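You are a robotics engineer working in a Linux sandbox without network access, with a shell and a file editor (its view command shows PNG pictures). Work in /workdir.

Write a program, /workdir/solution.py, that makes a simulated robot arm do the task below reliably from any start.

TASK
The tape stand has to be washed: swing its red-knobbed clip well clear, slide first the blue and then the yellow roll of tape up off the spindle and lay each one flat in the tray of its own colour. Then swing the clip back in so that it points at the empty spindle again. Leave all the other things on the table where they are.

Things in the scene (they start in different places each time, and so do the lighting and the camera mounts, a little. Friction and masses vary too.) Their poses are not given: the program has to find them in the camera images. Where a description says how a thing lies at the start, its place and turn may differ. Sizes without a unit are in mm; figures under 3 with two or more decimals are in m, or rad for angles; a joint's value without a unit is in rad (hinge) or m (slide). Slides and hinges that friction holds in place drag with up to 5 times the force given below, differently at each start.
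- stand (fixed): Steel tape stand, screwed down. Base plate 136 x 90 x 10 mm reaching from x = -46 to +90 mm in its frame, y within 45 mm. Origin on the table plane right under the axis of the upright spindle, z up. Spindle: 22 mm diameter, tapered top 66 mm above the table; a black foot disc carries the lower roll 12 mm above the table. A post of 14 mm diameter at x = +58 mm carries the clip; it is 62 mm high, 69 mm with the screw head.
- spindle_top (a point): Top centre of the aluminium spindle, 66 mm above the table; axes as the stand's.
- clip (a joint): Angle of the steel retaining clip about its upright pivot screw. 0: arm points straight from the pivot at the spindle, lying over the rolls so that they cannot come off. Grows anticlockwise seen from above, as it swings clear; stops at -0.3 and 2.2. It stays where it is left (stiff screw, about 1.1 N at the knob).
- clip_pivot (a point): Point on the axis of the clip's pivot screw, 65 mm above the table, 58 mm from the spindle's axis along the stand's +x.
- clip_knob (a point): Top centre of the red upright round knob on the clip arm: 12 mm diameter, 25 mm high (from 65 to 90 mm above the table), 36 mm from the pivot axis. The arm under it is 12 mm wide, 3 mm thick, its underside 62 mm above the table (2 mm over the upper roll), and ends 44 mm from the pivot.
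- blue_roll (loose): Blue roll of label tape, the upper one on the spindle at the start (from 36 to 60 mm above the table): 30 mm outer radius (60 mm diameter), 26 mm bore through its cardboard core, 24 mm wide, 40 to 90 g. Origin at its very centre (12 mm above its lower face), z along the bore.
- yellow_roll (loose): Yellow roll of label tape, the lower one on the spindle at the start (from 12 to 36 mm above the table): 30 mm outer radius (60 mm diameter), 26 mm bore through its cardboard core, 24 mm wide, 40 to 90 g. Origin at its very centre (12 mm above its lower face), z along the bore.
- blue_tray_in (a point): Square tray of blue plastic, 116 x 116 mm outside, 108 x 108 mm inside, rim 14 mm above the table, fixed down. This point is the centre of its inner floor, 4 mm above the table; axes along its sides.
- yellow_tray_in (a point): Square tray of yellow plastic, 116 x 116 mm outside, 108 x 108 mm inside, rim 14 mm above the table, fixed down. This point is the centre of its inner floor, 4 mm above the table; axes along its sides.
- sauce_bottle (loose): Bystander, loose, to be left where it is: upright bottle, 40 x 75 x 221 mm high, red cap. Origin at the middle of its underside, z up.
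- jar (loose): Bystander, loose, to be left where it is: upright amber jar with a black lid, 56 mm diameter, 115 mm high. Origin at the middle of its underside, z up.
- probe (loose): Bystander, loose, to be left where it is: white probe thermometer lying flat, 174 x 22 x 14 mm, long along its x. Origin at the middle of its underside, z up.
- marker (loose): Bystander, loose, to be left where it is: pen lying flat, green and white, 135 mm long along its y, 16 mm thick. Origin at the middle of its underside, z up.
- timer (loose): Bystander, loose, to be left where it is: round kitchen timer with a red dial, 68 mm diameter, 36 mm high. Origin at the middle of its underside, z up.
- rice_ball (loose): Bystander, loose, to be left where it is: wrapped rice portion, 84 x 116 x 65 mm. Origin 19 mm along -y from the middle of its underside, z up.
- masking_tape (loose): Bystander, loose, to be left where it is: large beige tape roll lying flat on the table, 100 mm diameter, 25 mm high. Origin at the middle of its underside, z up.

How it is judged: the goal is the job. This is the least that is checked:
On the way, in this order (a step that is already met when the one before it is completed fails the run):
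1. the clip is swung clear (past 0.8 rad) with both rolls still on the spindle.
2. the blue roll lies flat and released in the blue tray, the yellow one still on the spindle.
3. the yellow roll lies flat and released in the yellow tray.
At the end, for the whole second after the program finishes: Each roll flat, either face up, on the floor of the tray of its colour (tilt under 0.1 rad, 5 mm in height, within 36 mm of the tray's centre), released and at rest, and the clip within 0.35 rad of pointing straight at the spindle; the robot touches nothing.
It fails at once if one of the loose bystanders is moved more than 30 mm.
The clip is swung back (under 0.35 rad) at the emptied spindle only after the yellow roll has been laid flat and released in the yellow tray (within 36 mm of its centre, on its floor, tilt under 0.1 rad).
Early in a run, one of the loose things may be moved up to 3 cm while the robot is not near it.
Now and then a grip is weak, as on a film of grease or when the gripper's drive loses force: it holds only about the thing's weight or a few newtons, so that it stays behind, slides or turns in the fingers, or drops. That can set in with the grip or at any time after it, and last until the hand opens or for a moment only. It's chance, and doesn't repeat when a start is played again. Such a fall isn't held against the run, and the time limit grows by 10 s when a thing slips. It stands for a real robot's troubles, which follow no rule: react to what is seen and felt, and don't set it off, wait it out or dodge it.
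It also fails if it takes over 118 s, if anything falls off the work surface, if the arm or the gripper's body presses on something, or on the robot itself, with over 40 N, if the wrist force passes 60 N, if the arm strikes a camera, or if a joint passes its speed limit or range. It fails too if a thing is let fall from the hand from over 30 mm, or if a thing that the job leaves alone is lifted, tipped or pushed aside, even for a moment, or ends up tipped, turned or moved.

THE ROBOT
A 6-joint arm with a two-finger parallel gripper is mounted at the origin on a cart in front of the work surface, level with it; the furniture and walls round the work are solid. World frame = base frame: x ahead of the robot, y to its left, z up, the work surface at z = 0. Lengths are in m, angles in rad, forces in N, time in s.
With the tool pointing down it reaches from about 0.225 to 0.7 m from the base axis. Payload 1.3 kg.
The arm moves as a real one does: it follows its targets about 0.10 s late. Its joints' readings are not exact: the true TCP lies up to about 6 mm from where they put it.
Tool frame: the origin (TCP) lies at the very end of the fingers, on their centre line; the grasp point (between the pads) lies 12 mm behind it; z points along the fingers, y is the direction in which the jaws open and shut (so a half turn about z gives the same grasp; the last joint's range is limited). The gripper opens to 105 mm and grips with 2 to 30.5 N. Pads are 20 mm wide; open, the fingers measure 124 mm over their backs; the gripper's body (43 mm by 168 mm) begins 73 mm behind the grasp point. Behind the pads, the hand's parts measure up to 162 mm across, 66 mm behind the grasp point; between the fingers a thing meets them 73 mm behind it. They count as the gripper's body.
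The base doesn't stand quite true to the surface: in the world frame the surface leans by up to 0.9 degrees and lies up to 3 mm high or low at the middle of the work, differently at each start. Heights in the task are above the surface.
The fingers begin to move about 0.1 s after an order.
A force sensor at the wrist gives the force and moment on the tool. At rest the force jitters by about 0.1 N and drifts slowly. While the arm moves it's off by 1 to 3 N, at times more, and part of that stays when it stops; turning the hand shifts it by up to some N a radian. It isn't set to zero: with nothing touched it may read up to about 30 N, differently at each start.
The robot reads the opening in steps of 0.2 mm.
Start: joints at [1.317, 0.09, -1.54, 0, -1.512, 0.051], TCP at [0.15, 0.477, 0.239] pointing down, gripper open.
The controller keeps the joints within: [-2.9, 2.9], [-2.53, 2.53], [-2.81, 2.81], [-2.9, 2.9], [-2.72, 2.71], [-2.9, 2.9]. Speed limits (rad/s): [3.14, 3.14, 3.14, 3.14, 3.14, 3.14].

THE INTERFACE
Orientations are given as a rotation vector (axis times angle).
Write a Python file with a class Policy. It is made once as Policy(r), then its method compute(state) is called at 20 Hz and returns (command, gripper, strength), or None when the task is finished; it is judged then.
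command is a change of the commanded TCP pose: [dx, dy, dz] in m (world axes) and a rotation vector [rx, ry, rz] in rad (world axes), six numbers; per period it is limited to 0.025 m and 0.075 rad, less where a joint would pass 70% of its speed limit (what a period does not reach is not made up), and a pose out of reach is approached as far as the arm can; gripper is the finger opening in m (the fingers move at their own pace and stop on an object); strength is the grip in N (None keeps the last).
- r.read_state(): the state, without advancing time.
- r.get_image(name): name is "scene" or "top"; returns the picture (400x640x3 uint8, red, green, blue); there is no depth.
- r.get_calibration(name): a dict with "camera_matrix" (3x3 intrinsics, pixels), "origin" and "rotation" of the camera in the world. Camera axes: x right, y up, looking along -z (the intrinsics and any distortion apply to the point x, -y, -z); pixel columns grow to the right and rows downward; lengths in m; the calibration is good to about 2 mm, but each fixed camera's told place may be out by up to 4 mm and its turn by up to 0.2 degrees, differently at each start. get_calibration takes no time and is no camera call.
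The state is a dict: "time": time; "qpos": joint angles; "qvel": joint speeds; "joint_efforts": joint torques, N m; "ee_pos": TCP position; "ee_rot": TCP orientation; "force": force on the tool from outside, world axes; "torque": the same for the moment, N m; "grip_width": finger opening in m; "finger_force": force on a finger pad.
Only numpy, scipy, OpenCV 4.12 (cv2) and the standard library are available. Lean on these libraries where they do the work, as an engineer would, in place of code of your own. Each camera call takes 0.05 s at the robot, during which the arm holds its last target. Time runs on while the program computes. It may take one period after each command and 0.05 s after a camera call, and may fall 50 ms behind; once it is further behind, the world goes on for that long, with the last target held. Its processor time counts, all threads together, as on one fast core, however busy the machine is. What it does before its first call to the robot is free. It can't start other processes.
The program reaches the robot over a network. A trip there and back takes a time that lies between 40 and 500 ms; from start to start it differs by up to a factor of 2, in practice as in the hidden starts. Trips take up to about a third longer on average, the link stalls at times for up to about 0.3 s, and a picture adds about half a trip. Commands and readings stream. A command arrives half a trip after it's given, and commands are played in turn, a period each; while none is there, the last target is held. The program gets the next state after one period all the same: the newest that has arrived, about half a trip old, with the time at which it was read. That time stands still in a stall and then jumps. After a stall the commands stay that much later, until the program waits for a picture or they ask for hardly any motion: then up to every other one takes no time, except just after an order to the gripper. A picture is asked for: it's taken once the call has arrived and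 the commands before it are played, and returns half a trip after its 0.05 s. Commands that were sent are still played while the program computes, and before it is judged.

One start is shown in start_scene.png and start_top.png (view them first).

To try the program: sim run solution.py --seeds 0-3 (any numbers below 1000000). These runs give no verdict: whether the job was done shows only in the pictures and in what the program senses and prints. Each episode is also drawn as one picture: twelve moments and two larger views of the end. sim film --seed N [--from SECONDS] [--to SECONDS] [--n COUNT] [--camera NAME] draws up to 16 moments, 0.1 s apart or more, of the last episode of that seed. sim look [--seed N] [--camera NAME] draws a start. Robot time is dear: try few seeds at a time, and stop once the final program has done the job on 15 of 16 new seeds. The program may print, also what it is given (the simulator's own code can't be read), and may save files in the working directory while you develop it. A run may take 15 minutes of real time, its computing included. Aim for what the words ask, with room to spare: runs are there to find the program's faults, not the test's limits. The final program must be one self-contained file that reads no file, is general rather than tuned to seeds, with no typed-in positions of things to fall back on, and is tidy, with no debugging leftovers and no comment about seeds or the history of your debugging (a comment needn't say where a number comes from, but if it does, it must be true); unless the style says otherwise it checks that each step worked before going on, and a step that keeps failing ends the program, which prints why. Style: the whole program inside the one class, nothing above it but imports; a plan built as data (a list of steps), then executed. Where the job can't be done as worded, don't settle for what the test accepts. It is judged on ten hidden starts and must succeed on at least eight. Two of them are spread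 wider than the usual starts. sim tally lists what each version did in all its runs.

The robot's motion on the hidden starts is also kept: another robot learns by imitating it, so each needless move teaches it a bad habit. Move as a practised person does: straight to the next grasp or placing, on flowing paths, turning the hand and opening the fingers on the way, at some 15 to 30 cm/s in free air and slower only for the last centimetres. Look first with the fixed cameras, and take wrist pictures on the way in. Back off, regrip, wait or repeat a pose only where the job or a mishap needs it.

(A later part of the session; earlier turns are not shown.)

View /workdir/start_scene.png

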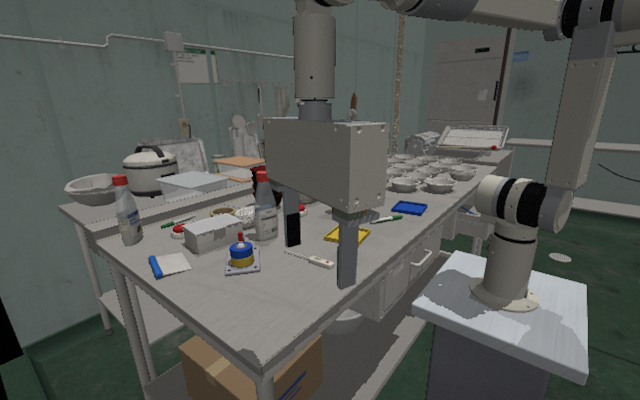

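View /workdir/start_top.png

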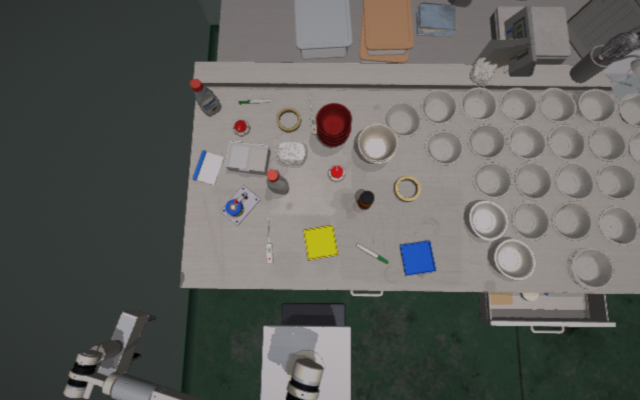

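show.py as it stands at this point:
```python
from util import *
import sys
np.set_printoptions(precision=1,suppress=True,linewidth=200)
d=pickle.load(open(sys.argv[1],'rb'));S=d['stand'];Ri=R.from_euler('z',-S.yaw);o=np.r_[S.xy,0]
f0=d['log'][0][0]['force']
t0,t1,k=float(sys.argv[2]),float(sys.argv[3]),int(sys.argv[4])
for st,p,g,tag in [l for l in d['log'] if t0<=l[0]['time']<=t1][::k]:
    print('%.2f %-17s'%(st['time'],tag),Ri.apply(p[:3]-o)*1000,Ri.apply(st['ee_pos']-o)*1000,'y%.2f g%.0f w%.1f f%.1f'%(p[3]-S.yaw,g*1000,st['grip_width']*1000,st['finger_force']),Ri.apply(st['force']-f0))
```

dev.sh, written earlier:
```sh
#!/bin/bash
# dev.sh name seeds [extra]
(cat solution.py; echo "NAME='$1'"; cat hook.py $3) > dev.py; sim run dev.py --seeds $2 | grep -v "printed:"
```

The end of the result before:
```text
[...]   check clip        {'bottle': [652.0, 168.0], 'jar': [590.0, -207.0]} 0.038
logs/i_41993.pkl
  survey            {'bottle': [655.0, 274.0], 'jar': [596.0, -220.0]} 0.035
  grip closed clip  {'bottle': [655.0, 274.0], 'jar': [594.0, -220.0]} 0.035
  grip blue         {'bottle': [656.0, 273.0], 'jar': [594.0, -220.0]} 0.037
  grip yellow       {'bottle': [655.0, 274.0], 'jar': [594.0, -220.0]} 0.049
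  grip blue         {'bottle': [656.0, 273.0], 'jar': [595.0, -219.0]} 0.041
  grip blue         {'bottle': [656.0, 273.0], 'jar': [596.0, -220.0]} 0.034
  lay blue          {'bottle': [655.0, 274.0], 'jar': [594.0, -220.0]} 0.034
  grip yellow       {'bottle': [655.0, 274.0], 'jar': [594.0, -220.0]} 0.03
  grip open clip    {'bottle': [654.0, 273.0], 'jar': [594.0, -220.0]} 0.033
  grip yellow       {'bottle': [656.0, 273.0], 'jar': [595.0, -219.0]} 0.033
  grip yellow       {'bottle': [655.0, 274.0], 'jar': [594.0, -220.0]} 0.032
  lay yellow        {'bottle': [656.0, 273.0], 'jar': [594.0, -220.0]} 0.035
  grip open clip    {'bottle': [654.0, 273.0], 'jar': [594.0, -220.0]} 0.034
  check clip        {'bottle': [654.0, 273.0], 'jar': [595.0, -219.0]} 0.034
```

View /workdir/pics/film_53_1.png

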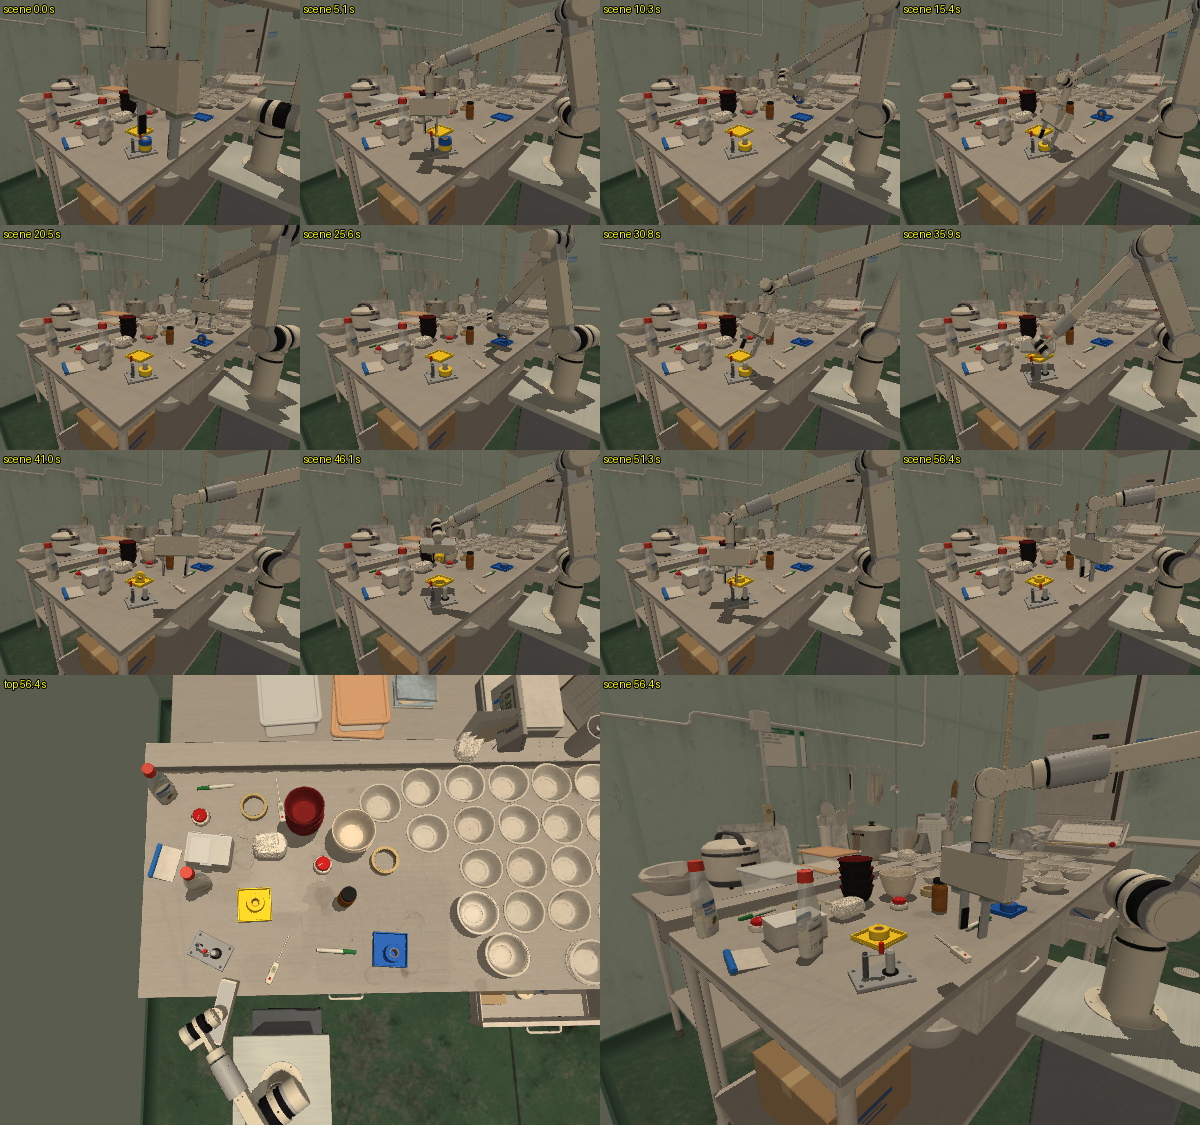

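```bash
cd /workdir; sed -n 1,330p solution.py; awk 'length>120{print FILENAME": "FNR}' solution.py
```

```text
from itertools import cycle, product
from types import SimpleNamespace

import cv2
import numpy as np
from scipy import ndimage, optimize
from scipy.spatial.transform import Rotation


class Policy:
    """Swings the clip clear, lays both rolls in their trays and swings the clip back.

    A pose is (x, y, z, yaw, pitch): the TCP, the hand's turn about the vertical and its lean
    about the jaw axis. Actions are generators that yield one command per period and return
    None if they worked, or else the reason why not. Everything is found with the top camera.
    """

    PERIOD = 0.05
    TRIES = 5

    # The stand, in its own frame.
    PIVOT = np.array([0.058, 0.0])
    SCREWS = np.array([[x, y, 0.011] for x in (-0.034, 0.078) for y in (-0.034, 0.034)])
    PLATE_TOP = 0.010
    SPINDLE_TOP = 0.066
    KNOB_ARM = 0.036
    KNOB_TOP = 0.090
    CLIP_CLEAR = 1.5
    CLIP_TOLERANCE = 0.22

    # Rolls and trays.
    ROLL_RADIUS = 0.030
    ROLL_WIDTH = 0.024
    CORE_RADIUS = 0.014
    SEATS = {"blue": 0.036, "yellow": 0.012}
    TRAY_SIZE = 0.116
    TRAY_FLOOR = 0.004
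    TRAY_TOLERANCE = 0.019
    HUES = {"blue": (100, 125), "yellow": (18, 38), "red": (170, 8)}

    # Grasps.
    KNOB_Z = 0.072  # TCP above the table
    FLAT_Z, EDGE_Z = 0.005, 0.019  # TCP above the underside of a flat roll, or of one on its edge
    KNOB_OPENING, KNOB_GRIP = 0.044, 7.0
    ROLL_OPENING, ROLL_GRIP = 0.086, 18.0
    SET_DOWN_GRIP = 4.0
    STIFFNESS = 3000.0  # N/m, of the arm at the TCP
    OVERREACH = 0.004  # about how much further from the base the hand lands than the camera says

    # Motion.
    SPEED, SLIDE, CREEP = 0.28, 0.12, 0.025
    ACCELERATION = 0.8
    TURN_LENGTH = 0.22  # m of path that a radian of turning counts as
    CRUISE_Z = 0.120
    REACH = 0.76

    def __init__(self, r):
        self.robot = r
        self.camera = r.get_calibration("top")
        self.state = r.read_state()
        self.rotation = Rotation.from_rotvec(self.state["ee_rot"])
        heading = self.rotation.apply([1, 0, 0])
        self.pose = np.r_[self.state["ee_pos"], np.arctan2(heading[1], heading[0]), 0.0]
        self.opening, self.strength = self.state["grip_width"], self.ROLL_GRIP
        self.gripping = False
        self.picture = self.hsv = self.first_picture = None
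        self.stand = None
        self.trays = {}
        self.bystanders = {}
        self.rolls = {}  # colour -> how and where it lies; None while that is in doubt
        self.clip = None  # angle; None while that is in doubt
        self.swing = None  # the path along which the gripped knob is to be taken
        self.drag = 0.0  # finger force while the clip was last pushed
        self.felt = np.zeros(2)  # from where the camera sees the stand to where the hand finds it
        self.strain = np.zeros(2)  # how far a gripped roll pulls the hand sideways
        self.knob_search = cycle((-0.008, 0.016, -0.008))  # shifts along the pads after a miss
        self.commands = self.execute(self.make_plan())

    def compute(self, state):
        self.state = state
        return next(self.commands, None)

    # ---------------------------------------------------------------- plan

    def make_plan(self):
        """Steps as (name, action, arguments, step to go on from if it fails).

        A laid roll is checked in the picture taken during the next grip, when the arm has left
        its tray, and before the gripped thing is moved.
        """
        return [
            ("survey", self.survey, (), "survey"),
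            ("grip closed clip", self.grip_knob, (self.CLIP_CLEAR,), "grip closed clip"),
            ("swing clip clear", self.swing_clip, (self.CLIP_CLEAR,), "grip closed clip"),
            ("grip blue", self.grip_roll, ("blue",), "grip blue"),
            ("lay blue", self.lay_roll, ("blue",), "grip blue"),
            ("grip yellow", self.grip_roll, ("yellow",), "grip yellow"),
            ("check blue", self.check_rolls, ("blue",), "grip blue"),
            ("lay yellow", self.lay_roll, ("yellow",), "grip yellow"),
            ("grip open clip", self.grip_knob, (0.0,), "grip open clip"),
            ("check both rolls", self.check_rolls, ("blue", "yellow"), "grip blue"),
            ("swing clip back", self.swing_clip, (0.0,), "grip open clip"),
            ("check clip", self.check_clip, (), "grip open clip"),
            ("last look at rolls", self.check_rolls, ("blue", "yellow"), "grip blue"),
        ]

    def execute(self, plan):
        names = [step[0] for step in plan]
        failures = dict.fromkeys(names, 0)
        index = 0
        while index < len(plan):
            name, action, arguments, resume = plan[index]
            fault = yield from action(*arguments)
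            if fault is None:
                index += 1
                continue
            failures[name] += 1
            print(f"{self.state['time']:.1f} s, {name}: {fault}")
            if failures[name] == self.TRIES:
                print(f"Giving up: '{name}' failed {self.TRIES} times.")
                return
            index = names.index(resume)
        print("Done.")

    # ---------------------------------------------------------------- actions

    def survey(self):
        self.look()
        self.first_picture = self.picture
        yield self.command(self.pose)
        for colour in self.SEATS:
            self.trays[colour] = self.find_tray(colour)
            if self.trays[colour] is None:
                return f"the {colour} tray is not in sight"
        self.stand = self.find_stand()
        if self.stand is None:
            return "the stand is not in sight"
        self.felt = self.aim(self.stand.xy) - self.stand.xy
        self.rolls = {colour: self.roll("threaded", self.stand.xy, z) for colour, z in self.SEATS.items()}
        self.clip = self.find_clip()
        return None

    def grip_knob(self, target):
        if self.clip is None:
            yield from self.withdraw()
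            self.clip = self.find_clip()
            if self.clip is None:
                return "the knob is not in sight"
        # The arm gives under the clip's drag, so the hand aims a little beyond the target.
        lead = min(0.03 + 0.035 * self.drag, 0.16)
        self.swing = self.choose_swing(self.clip, target + np.copysign(lead, target - self.clip))
        yield from self.reach(self.swing[0], self.KNOB_TOP + 0.005, self.KNOB_OPENING)
        yield from self.grip(0.0, self.KNOB_GRIP)
        if not 0.007 < self.state["grip_width"] < 0.018:
            self.clip = None
            self.felt += self.turned([next(self.knob_search), 0], self.pose[3])
            return "the fingers missed the knob"
        return None

    def swing_clip(self, target):
        """Pushes the knob round between jaws that cage it loosely, so that it cannot bind."""
        self.opening, self.strength = self.state["grip_width"] + 0.001, self.ROLL_GRIP

        def under_way():
            if self.state["grip_width"] > self.opening + 0.008:
                return False
            if self.state["finger_force"] > 0.1:
                self.clip = self.clip_angle(self.state["ee_pos"][:2] - self.felt)
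                self.drag = self.state["finger_force"]
            return True

        if (yield from self.follow(self.swing, self.SPEED, under_way)):
            yield from self.hold(10, lambda: under_way() and abs(self.clip - target) > 0.15)
        yield from self.release(self.KNOB_OPENING)
        if abs(self.clip - target) > 0.3:
            self.clip = None
            return "the knob did not come all the way"
        self.clip = target
        return None

    def check_clip(self):
        yield from self.withdraw()
        self.clip = self.find_clip()
        if self.clip is None:
            return "the knob is not in sight"
        if abs(self.clip) > self.CLIP_TOLERANCE:
            self.felt += self.turned([0, 0.5 * self.KNOB_ARM * self.clip], self.stand.yaw)
            return f"the clip is {self.clip:.2f} rad off"
        return None

    def grip_roll(self, colour):
        roll = self.rolls[colour] or (yield from self.search(colour))
        if roll is None:
            return "the roll is not in sight within reach"
        if roll.lie == "laid":
            return None
        goal = self.choose_grasp(roll)
        if roll.lie == "threaded":
            yield from self.reach(goal, self.SPINDLE_TOP + 0.012, self.ROLL_OPENING)
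        else:
            yield from self.reach(goal, roll.z + 0.070, self.ROLL_OPENING, feel=0.035)
        unloaded = self.state["force"]
        yield from self.grip(1.5 * self.ROLL_RADIUS, self.ROLL_GRIP)
        if not self.holds_roll():
            self.rolls[colour] = None
            return "the fingers missed the roll"
        # An off-centre grip presses the roll against the spindle, which shows where that is.
        jaw = self.turned([0, 1], goal[3])
        side_force = jaw @ (self.state["force"] - unloaded)[:2]
        self.strain = jaw * side_force / self.STIFFNESS * (roll.lie == "threaded" and abs(side_force) > 2)
        self.felt += self.strain
        return None

    def lay_roll(self, colour):
        roll = self.rolls[colour]
        if roll.lie == "laid":
            return None
        self.rolls[colour] = None
        yield self.command(self.pose + np.r_[self.strain, 0, 0, 0])
        goal = self.choose_set_down(self.trays[colour], roll)
        floor = goal[2]
        goal[2] -= 0.008
        path = self.route(goal, floor + 0.025, carrying=True)
        arriving = np.arange(len(path)) > np.argmax(path[:, 2])
        limit = np.select([arriving & (path[:, 2] < floor + 0.012), ~arriving & (path[:, 2] < self.KNOB_TOP)],
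                          [self.CREEP, self.SLIDE], self.SPEED)
        airborne = self.contact_watch(goal, 0.045)
        lifted = False

        def under_way():
            nonlocal lifted
            lifted = lifted or self.state["ee_pos"][2] > floor + 0.045
            # A light grip lets the roll slide in the fingers when it meets the floor.
            if lifted and self.pose[2] < floor + 0.022:
                self.strength = self.SET_DOWN_GRIP
            return self.holds_roll() and (not lifted or airborne())

        yield from self.follow(path, limit, under_way)
        if not self.holds_roll():
            if roll.lie == "threaded" and self.at_stand(self.pose) and self.state["ee_pos"][2] < self.KNOB_TOP - 0.01:
                self.rolls[colour] = roll
                return "the roll stayed behind on the spindle"
            return "the roll slipped out"
        yield from self.release(self.ROLL_OPENING - 0.010, ease=0.008)
        if roll.lie == "on edge":
            yield from self.search(colour)
            if self.rolls[colour] is None or self.rolls[colour].lie != "laid":
                return "the roll did not tip over into the tray"
        self.rolls[colour] = self.roll("laid", self.trays[colour].xy, self.TRAY_FLOOR)
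        return None

    def check_rolls(self, *colours):
        """Where the arm hides a tray, the roll counts as laid because the hand felt it go down."""
        yield from ()
        for colour in colours:
            if self.tray_in_view(colour):
                roll = self.find_flat_roll(colour)
                if roll is None or roll.lie != "laid":
                    self.rolls[colour] = None
                    return f"the {colour} roll is not lying flat in its tray"
        return None

    def search(self, colour):
        """Looks for a roll, with the arm in one place and if need be in a second."""
        for aside in (False, True):
            yield from self.withdraw(aside)
            self.rolls[colour] = self.find_flat_roll(colour) or self.find_roll_on_edge(colour)
            if self.rolls[colour] is not None:
                break
        return self.rolls[colour]

    # ---------------------------------------------------------------- hand

    def holds_roll(self):
        return 0.048 < self.state["grip_width"] < 0.072

    def contact_watch(self, goal, distance):
        """A test that holds until the upward force jumps within a distance of the goal."""
        forces = []

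        def untouched():
            if np.linalg.norm(self.state["ee_pos"] - goal[:3]) > distance:
                return True
            forces.append(self.state["force"][2])
            return forces[-1] - min(forces[-7:]) < 3.5

        return untouched

    def grip(self, opening, strength):
        """Closes the fingers, and takes a picture while they move."""
        self.opening, self.strength, self.gripping = opening, strength, True
        yield self.command(self.pose)
        self.look()
        for _ in range(24):
            before = self.state
            yield self.command(self.pose)
            width = self.state["grip_width"]
            still = self.state["time"] > before["time"] + 0.02 and abs(width - before["grip_width"]) < 0.0008
            if still and (self.state["finger_force"] > 0 or width < opening + 0.002):
                return

    def release(self, opening, ease=0.0):
        """Opens the fingers, easing the hand up by as much as it may be pressing down."""
        self.opening, self.gripping = opening, False
        for _ in range(2):
            yield self.command(self.pose + [0, 0, ease / 2, 0, 0])
        self.strength = self.ROLL_GRIP

    def let_go(self):
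        """Opens a hand that a failed step has left closed."""
        if self.gripping:
            yield from self.release(self.ROLL_OPENING if self.opening > 0.03 else self.KNOB_OPENING)

    # ---------------------------------------------------------------- motion

    @staticmethod
    def orientation(poses):
        return Rotation.from_euler("yz", poses[..., [4, 3]]) * Rotation.from_euler("x", np.pi)

    @staticmethod
    def turned(xy, angle):
        cos, sin = np.cos(angle), np.sin(angle)
        return np.stack([cos * xy[0] - sin * xy[1], sin * xy[0] + cos * xy[1]], axis=-1)

    @staticmethod
    def poses(xy, z, yaws, pitch=0.0):
        return np.column_stack(np.broadcast_arrays(*np.transpose(xy), z, yaws, pitch))

    def command(self, pose):
        rotation = self.orientation(pose)
```

```bash
cd /workdir; python3 - <<'E'
s=open('solution.py').read()
a='''        self.strain = jaw * side_force / self.STIFFNESS * (roll.lie == "threaded" and abs(side_force) > 2)
'''
b='''        pressed = roll.lie == "threaded" and abs(side_force) > 2
        self.strain = jaw * side_force / self.STIFFNESS if pressed else np.zeros(2)
'''
assert a in s
open('solution.py','w').write(s.replace(a,b))
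E
sim run solution.py --seeds 100-107
```

```text
seed 100: ran (27.65 s, 0.13 s of it while the program computed)
  peaks (forces smoothed over 0.04 s; joint_speed as a share of its limit): {'wrist_N': 19.26, 'joint_speed': 0.42}
  printed:
    Done.
seed 101: ran (30.23 s)
  peaks (forces smoothed over 0.04 s; joint_speed as a share of its limit): {'wrist_N': 9.21, 'joint_speed': 0.36}
  printed:
    17.8 s, lay yellow: the roll stayed behind on the spindle
    Done.
seed 102: ran (32.29 s, 0.13 s of it while the program computed)
  peaks (forces smoothed over 0.04 s; joint_speed as a share of its limit): {'wrist_N': 14.15, 'joint_speed': 0.43}
  printed:
    Done.
seed 103: ran (28.47 s, 0.21 s of it while the program computed)
  peaks (forces smoothed over 0.04 s; joint_speed as a share of its limit): {'wrist_N': 13.24, 'joint_speed': 0.32}
  printed:
    6.8 s, swing clip clear: the knob did not come all the way
    11.7 s, swing clip clear: the knob did not come all the way
    16.7 s, swing clip clear: the knob did not come all the way
    21.9 s, swing clip clear: the knob did not come all the way
    26.9 s, swing clip clear: the knob did not come all the way
    Giving up: 'swing clip clear' failed 5 times.
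seed 104: ran (30.87 s, 0.14 s of it while the program computed)
  peaks (forces smoothed over 0.04 s; joint_speed as a share of its limit): {'wrist_N': 8.37, 'joint_speed': 0.43}
  printed:
    5.6 s, swing clip clear: the knob did not come all the way
    11.4 s, swing clip clear: the knob did not come all the way
    17.4 s, swing clip clear: the knob did not come all the way
    23.4 s, swing clip clear: the knob did not come all the way
    29.4 s, swing clip clear: the knob did not come all the way
    Giving up: 'swing clip clear' failed 5 times.
seed 105: ran (25.84 s)
  peaks (forces smoothed over 0.04 s; joint_speed as a share of its limit): {'wrist_N': 10.74, 'joint_speed': 0.43}
  printed:
    Done.
seed 106: ran (30.27 s, 0.05 s of it while the program computed)
  peaks (forces smoothed over 0.04 s; joint_speed as a share of its limit): {'wrist_N': 10.84, 'joint_speed': 0.37}
  printed:
    Done.
seed 107: ran (30.64 s, 0.15 s of it while the program computed)
  peaks (forces smoothed over 0.04 s; joint_speed as a share of its limit): {'wrist_N': 7.46, 'joint_speed': 0.39}
  printed:
    Done.
seed 100 drawn, picture: /workdir/pics/film_61_100.png
seed 101 drawn, picture: /workdir/pics/film_61_101.png
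seed 102 drawn, picture: /workdir/pics/film_61_102.png
seed 103 drawn, picture: /workdir/pics/film_61_103.png
seed 104 drawn, picture: /workdir/pics/film_61_104.png
seed 105 drawn, picture: /workdir/pics/film_61_105.png
seed 106 drawn, picture: /workdir/pics/film_61_106.png
seed 107 drawn, picture: /workdir/pics/film_61_107.png
8 run
```

```bash
cd /workdir; cat > t_stop.py <<'E'
class Policy(Policy):
    TRIES=2
E
./dev.sh j 103,104 t_stop.py; for f in logs/j_*; do python3 show.py $f 0 9 1 | grep -B1 -A4 "swing" | cut -c1-130; done
```

```text
seed 103: ran (13.41 s)
  peaks (forces smoothed over 0.04 s; joint_speed as a share of its limit): {'wrist_N': 45.12, 'joint_speed': 0.33}
    9.5 s, lay blue: the roll stayed behind on the spindle
    11.9 s, lay blue: the roll stayed behind on the spindle
    Giving up: 'lay blue' failed 2 times.
    id 43685 felt [-0.7  1.9] clip 1.5
seed 104: ran (12.78 s)
  peaks (forces smoothed over 0.04 s; joint_speed as a share of its limit): {'wrist_N': 8.34, 'joint_speed': 0.42}
    5.5 s, swing clip clear: the knob did not come all the way
    11.3 s, swing clip clear: the knob did not come all the way
    Giving up: 'swing clip clear' failed 2 times.
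    id 50316 felt [-4.  -0.3] clip None
seed 103 drawn, picture: /workdir/pics/film_63_103.png
seed 104 drawn, picture: /workdir/pics/film_63_104.png
2 run
4.91 grip closed clip  [22.8 10.8 72. ] [24.1  7.8 73.1] y0.11 g0 w11.5 f7.0 [  3.6 -11.3  -2.5]
4.97 swing clip clear  [22.8 10.6 72. ] [24.1  7.8 73.2] y0.11 g13 w11.5 f7.0 [  3.9 -10.2  -2.7]
5.01 swing clip clear  [22.7 10.  72. ] [24.1  7.8 73.2] y0.12 g13 w11.5 f7.0 [  3.8 -10.2  -2.8]
5.03 swing clip clear  [22.5  8.8 72. ] [24.1  7.8 73.1] y0.13 g13 w11.5 f7.0 [  3.7 -10.2  -2.7]
5.12 swing clip clear  [22.3  6.8 72. ] [24.1  7.8 73.2] y0.15 g13 w11.5 f7.0 [  3.7 -10.4  -2.7]
5.13 swing clip clear  [22.3  4.  72. ] [24.1  7.8 73.1] y0.18 g13 w11.5 f7.0 [  3.9 -10.1  -2.8]
5.22 swing clip clear  [22.5  0.3 72. ] [24.1  7.8 73.2] y0.22 g13 w11.3 f18.0 [  4.  -10.9  -2.9]
5.26 swing clip clear  [23.3 -4.2 72. ] [24.1  7.8 73.2] y0.26 g13 w11.3 f18.0 [  4.1 -10.8  -2.9]
5.29 swing clip clear  [24.9 -9.2 72. ] [24.1  7.8 73.1] y0.31 g13 w11.8 f4.0 [ 3.5 -8.  -1.2]
5.34 swing clip clear  [ 27.4 -14.2  72. ] [24.  8. 73.] y0.37 g13 w12.4 f2.6 [ 2.3 -4.8  1.3]
5.39 swing clip clear  [ 30.7 -18.9  72. ] [23.9  8.1 72.9] y0.43 g13 w12.4 f0.9 [ 0.9 -1.5  2.1]
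5.47 swing clip clear  [ 34.7 -23.   72. ] [23.2  7.4 71.4] y0.49 g13 w12.4 f0.4 [ 0.  -0.2  0.3]
5.51 swing clip clear  [ 39.2 -26.3  72. ] [23.   7.2 70.7] y0.54 g13 w12.7 f2.8 [-0.4  6.   5.1]
5.56 swing clip clear  [ 43.6 -28.8  72. ] [22.3  5.  70.7] y0.59 g13 w12.7 f3.9 [-3.4  7.   5.5]
5.61 swing clip clear  [ 47.6 -30.3  72. ] [21.4  1.4 70.7] y0.64 g13 w12.7 f4.7 [-7.   8.5  5.7]
5.61 swing clip clear  [ 50.9 -31.2  72. ] [21.4  1.4 70.7] y0.67 g13 w12.7 f4.7 [-7.   8.5  5.7]
5.61 swing clip clear  [ 53.5 -31.7  72. ] [21.4  1.4 70.7] y0.70 g13 w12.7 f4.7 [-7.   8.5  5.7]
5.61 swing clip clear  [ 55.1 -31.9  72. ] [21.4  1.4 70.7] y0.71 g13 w12.7 f4.7 [-7.   8.5  5.7]
5.61 swing clip clear  [ 56.1 -31.9  72. ] [21.4  1.4 70.7] y0.72 g13 w12.7 f4.7 [-7.   8.5  5.7]
5.86 swing clip clear  [ 56.6 -32.   72. ] [ 28.1 -21.7  70.1] y0.73 g13 w12.7 f3.2 [-7.9  2.6  1.8]
5.92 swing clip clear  [ 56.7 -32.   72. ] [ 30.6 -23.4  69.9] y0.73 g13 w12.7 f2.9 [-7.2  2.3  1.5]
5.97 swing clip clear  [ 56.7 -32.   72. ] [ 31.4 -23.7  69.8] y0.73 g13 w12.7 f2.8 [-7.   2.2  1.6]
6.02 swing clip clear  [ 56.7 -32.   72. ] [ 32.5 -24.1  69.7] y0.73 g13 w12.7 f2.9 [-8.1  2.1  0.5]
6.05 swing clip clear  [ 56.7 -32.   72. ] [ 34.2 -24.9  69.7] y0.73 g13 w12.7 f2.9 [-8.4  2.2  0.9]
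6.11 swing clip clear  [ 56.7 -32.   72. ] [ 38.2 -26.7  69.6] y0.73 g13 w12.7 f2.7 [-7.1  2.1  0.6]
6.16 swing clip clear  [ 56.7 -32.   72. ] [ 42.2 -27.4  69.3] y0.73 g13 w12.7 f2.3 [-5.1  3.7  0.8]
6.20 swing clip clear  [ 56.7 -32.   72. ] [ 46.  -27.7  68.9] y0.73 g13 w12.7 f0.3 [-0.1  1.8 -0.5]
6.25 swing clip clear  [ 56.7 -32.   72. ] [ 50.  -28.6  69.2] y0.73 g13 w12.4 f0.0 [0.6 0.4 0.1]
6.31 swing clip clear  [ 56.7 -32.   72. ] [ 52.7 -29.5  69.8] y0.73 g13 w12.4 f0.0 [ 0.6 -0.  -0.3]
6.36 swing clip clear  [ 56.7 -32.   72. ] [ 54.1 -30.1  70.4] y0.73 g13 w12.4 f0.0 [ 0.4  0.2 -0.6]
6.42 swing clip clear  [ 56.7 -32.   72. ] [ 55.1 -30.6  71. ] y0.73 g13 w12.4 f0.0 [0.3 0.3 0.1]
6.46 swing clip clear  [ 56.7 -32.   72. ] [ 55.5 -31.   71.3] y0.73 g44 w12.4 f0.0 [0.5 0.1 0. ]
6.50 swing clip clear  [ 56.7 -32.   72. ] [ 55.8 -31.2  71.6] y0.73 g44 w12.4 f0.0 [ 0.2  0.2 -0.1]
6.56 grip blue         [ 56.7 -32.   72.3] [ 56.1 -31.4  71.8] y0.73 g44 w12.4 f0.0 [ 0.1  0.2 -0.3]
6.62 grip blue         [ 56.7 -32.   73.5] [ 56.3 -31.6  72. ] y0.73 g44 w12.4 f0.0 [-0.1 -0.  -0.4]
6.66 grip blue         [ 56.7 -32.   76.5] [ 56.4 -31.7  72. ] y0.73 g44 w12.4 f0.0 [-0.2  0.1 -0.2]
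6.70 grip blue         [ 56.7 -32.   81.5] [ 56.5 -31.8  72.1] y0.73 g44 w12.4 f0.0 [-0.3  0.2 -0. ]
3.67 grip closed clip  [18.6 -6.1 72. ] [21.1 -6.  73.9] y0.73 g0 w11.8 f6.2 [ 7.4 -2.3 -3.2]
3.71 swing clip clear  [18.6 -6.3 72. ] [21.1 -6.  73.8] y0.73 g13 w11.8 f7.0 [ 6.9 -2.8 -2. ]
3.75 swing clip clear  [18.7 -6.7 72. ] [21.1 -6.  73.8] y0.74 g13 w11.8 f7.0 [ 7.1 -2.8 -2.1]
3.80 swing clip clear  [18.8 -7.4 72. ] [21.1 -6.  73.8] y0.75 g13 w11.8 f7.0 [ 7.  -2.4 -2.1]
3.87 swing clip clear  [19.1 -8.6 72. ] [21.1 -6.  73.8] y0.77 g13 w11.8 f7.0 [ 7.  -2.7 -2. ]
3.92 swing clip clear  [ 19.7 -10.4  72. ] [21.1 -6.  73.8] y0.80 g13 w11.8 f7.0 [ 6.8 -2.8 -2. ]
3.96 swing clip clear  [ 20.5 -12.6  72. ] [21.1 -6.  73.8] y0.84 g13 w11.5 f18.0 [ 7.3 -2.7 -2.3]
3.99 swing clip clear  [ 21.6 -15.3  72. ] [21.1 -6.  73.8] y0.89 g13 w11.5 f18.0 [ 7.2 -3.  -2.5]
4.03 swing clip clear  [ 23.2 -18.3  72. ] [21.1 -6.  73.8] y0.94 g13 w11.8 f4.8 [ 6.9 -2.2 -2.1]
4.10 swing clip clear  [ 25.3 -21.3  72. ] [20.9 -6.  73.8] y1.00 g13 w12.7 f1.5 [ 3.9  0.3 -0.2]
4.16 swing clip clear  [ 27.7 -24.1  72. ] [20.3 -6.6 73.6] y1.07 g13 w12.7 f1.0 [ 2.3 -0.4  1.1]
4.22 swing clip clear  [ 30.3 -26.7  72. ] [19.2 -7.9 72.7] y1.13 g13 w12.7 f0.3 [0.2 0.2 0.8]
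4.27 swing clip clear  [ 33.2 -29.   72. ] [18.5 -9.6 71.6] y1.19 g13 w12.7 f0.0 [-0.7 -0.3 -0.1]
4.32 swing clip clear  [ 36.4 -31.   72. ] [ 18.7 -11.7  71. ] y1.25 g13 w12.7 f0.6 [-1.4  1.7 -0.2]
4.37 swing clip clear  [ 39.6 -32.7  72. ] [ 19.2 -13.7  70.5] y1.31 g13 w12.9 f1.1 [-2.9  2.3  0.3]
4.42 swing clip clear  [ 42.8 -33.9  72. ] [ 20.5 -16.5  70.1] y1.37 g13 w12.9 f0.4 [-1.9 -0.3 -0.7]
4.44 swing clip clear  [ 45.6 -34.7  72. ] [ 21.8 -18.1  70.2] y1.41 g13 w12.7 f0.0 [-0.5 -0.5 -0.8]
4.51 swing clip clear  [ 48.  -35.2  72. ] [ 25.5 -22.1  70.6] y1.45 g13 w12.7 f0.0 [-1.   0.2 -0. ]
4.57 swing clip clear  [ 49.9 -35.5  72. ] [ 28.8 -25.3  70.9] y1.49 g13 w12.7 f0.0 [-0.5 -0.1 -0.2]
4.62 swing clip clear  [ 51.2 -35.6  72. ] [ 31.8 -27.6  70.9] y1.51 g13 w12.7 f0.0 [ 0.   0.1 -0.1]
4.67 swing clip clear  [ 51.9 -35.7  72. ] [ 34.9 -29.5  70.9] y1.52 g13 w12.7 f0.0 [ 0.1  1.1 -0.1]
4.72 swing clip clear  [ 52.4 -35.7  72. ] [ 38.1 -31.1  70.9] y1.53 g13 w12.7 f0.0 [-0.5  0.6 -0.1]
4.77 swing clip clear  [ 52.5 -35.7  72. ] [ 41.2 -32.3  70.9] y1.53 g13 w12.7 f0.0 [-0.6  0.4  0.7]
4.81 swing clip clear  [ 52.5 -35.7  72. ] [ 43.5 -33.   70.9] y1.53 g13 w12.7 f0.0 [ 0.1 -0.3  0.7]
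4.87 swing clip clear  [ 52.5 -35.7  72. ] [ 46.2 -33.6  70.8] y1.53 g13 w12.7 f0.0 [-0.6  0.  -0.3]
4.92 swing clip clear  [ 52.5 -35.7  72. ] [ 48.  -33.9  70.7] y1.53 g13 w12.7 f0.0 [-0.4  0.3  0.3]
4.97 swing clip clear  [ 52.5 -35.7  72. ] [ 49.2 -34.   70.7] y1.53 g13 w12.7 f0.0 [ 0.1  0.1 -0. ]
5.03 swing clip clear  [ 52.5 -35.7  72. ] [ 50.  -34.1  70.7] y1.53 g13 w12.7 f0.0 [ 0.3  0.1 -0.3]
5.06 swing clip clear  [ 52.5 -35.7  72. ] [ 50.4 -34.1  70.8] y1.53 g13 w12.7 f0.0 [ 0.4 -0.1 -0.2]
5.12 swing clip clear  [ 52.5 -35.7  72. ] [ 51.1 -34.2  71.4] y1.53 g13 w12.7 f0.0 [0.  0.3 0.2]
5.17 swing clip clear  [ 52.5 -35.7  72. ] [ 51.5 -34.3  71.9] y1.53 g13 w12.7 f0.0 [-0.2  0.4 -0.2]
5.22 swing clip clear  [ 52.5 -35.7  72. ] [ 51.8 -34.5  72.2] y1.53 g13 w12.7 f0.0 [-0.1  0.3 -0.1]
5.27 swing clip clear  [ 52.5 -35.7  72. ] [ 52.1 -34.6  72.4] y1.53 g13 w12.7 f0.0 [-0.1  0.4 -0.2]
5.33 swing clip clear  [ 52.5 -35.7  72. ] [ 52.3 -34.7  72.7] y1.53 g13 w12.7 f0.0 [-0.4 -0.  -0. ]
5.34 swing clip clear  [ 52.5 -35.7  72. ] [ 52.3 -34.8  72.8] y1.53 g44 w12.7 f0.0 [-0.2  0.1  0.1]
5.42 swing clip clear  [ 52.5 -35.7  72. ] [ 52.5 -34.9  73. ] y1.53 g44 w12.7 f0.0 [0.1 0.1 0.2]
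5.45 grip closed clip  [ 52.5 -35.7  72.3] [ 52.6 -34.9  73.1] y1.53 g44 w12.7 f0.0 [0.2 0.4 0.1]
5.51 grip closed clip  [ 52.5 -35.7  73.5] [ 52.7 -35.   73.2] y1.53 g44 w12.7 f0.0 [0.1 0.3 0.2]
5.57 grip closed clip  [ 52.5 -35.7  76.5] [ 52.7 -35.   73.3] y1.53 g44 w12.7 f0.0 [0.1 0.2 0.1]
5.61 grip closed clip  [ 52.5 -35.7  81.5] [ 52.8 -35.   73.3] y1.53 g44 w12.7 f0.0 [-0.1  0.2  0.1]
```

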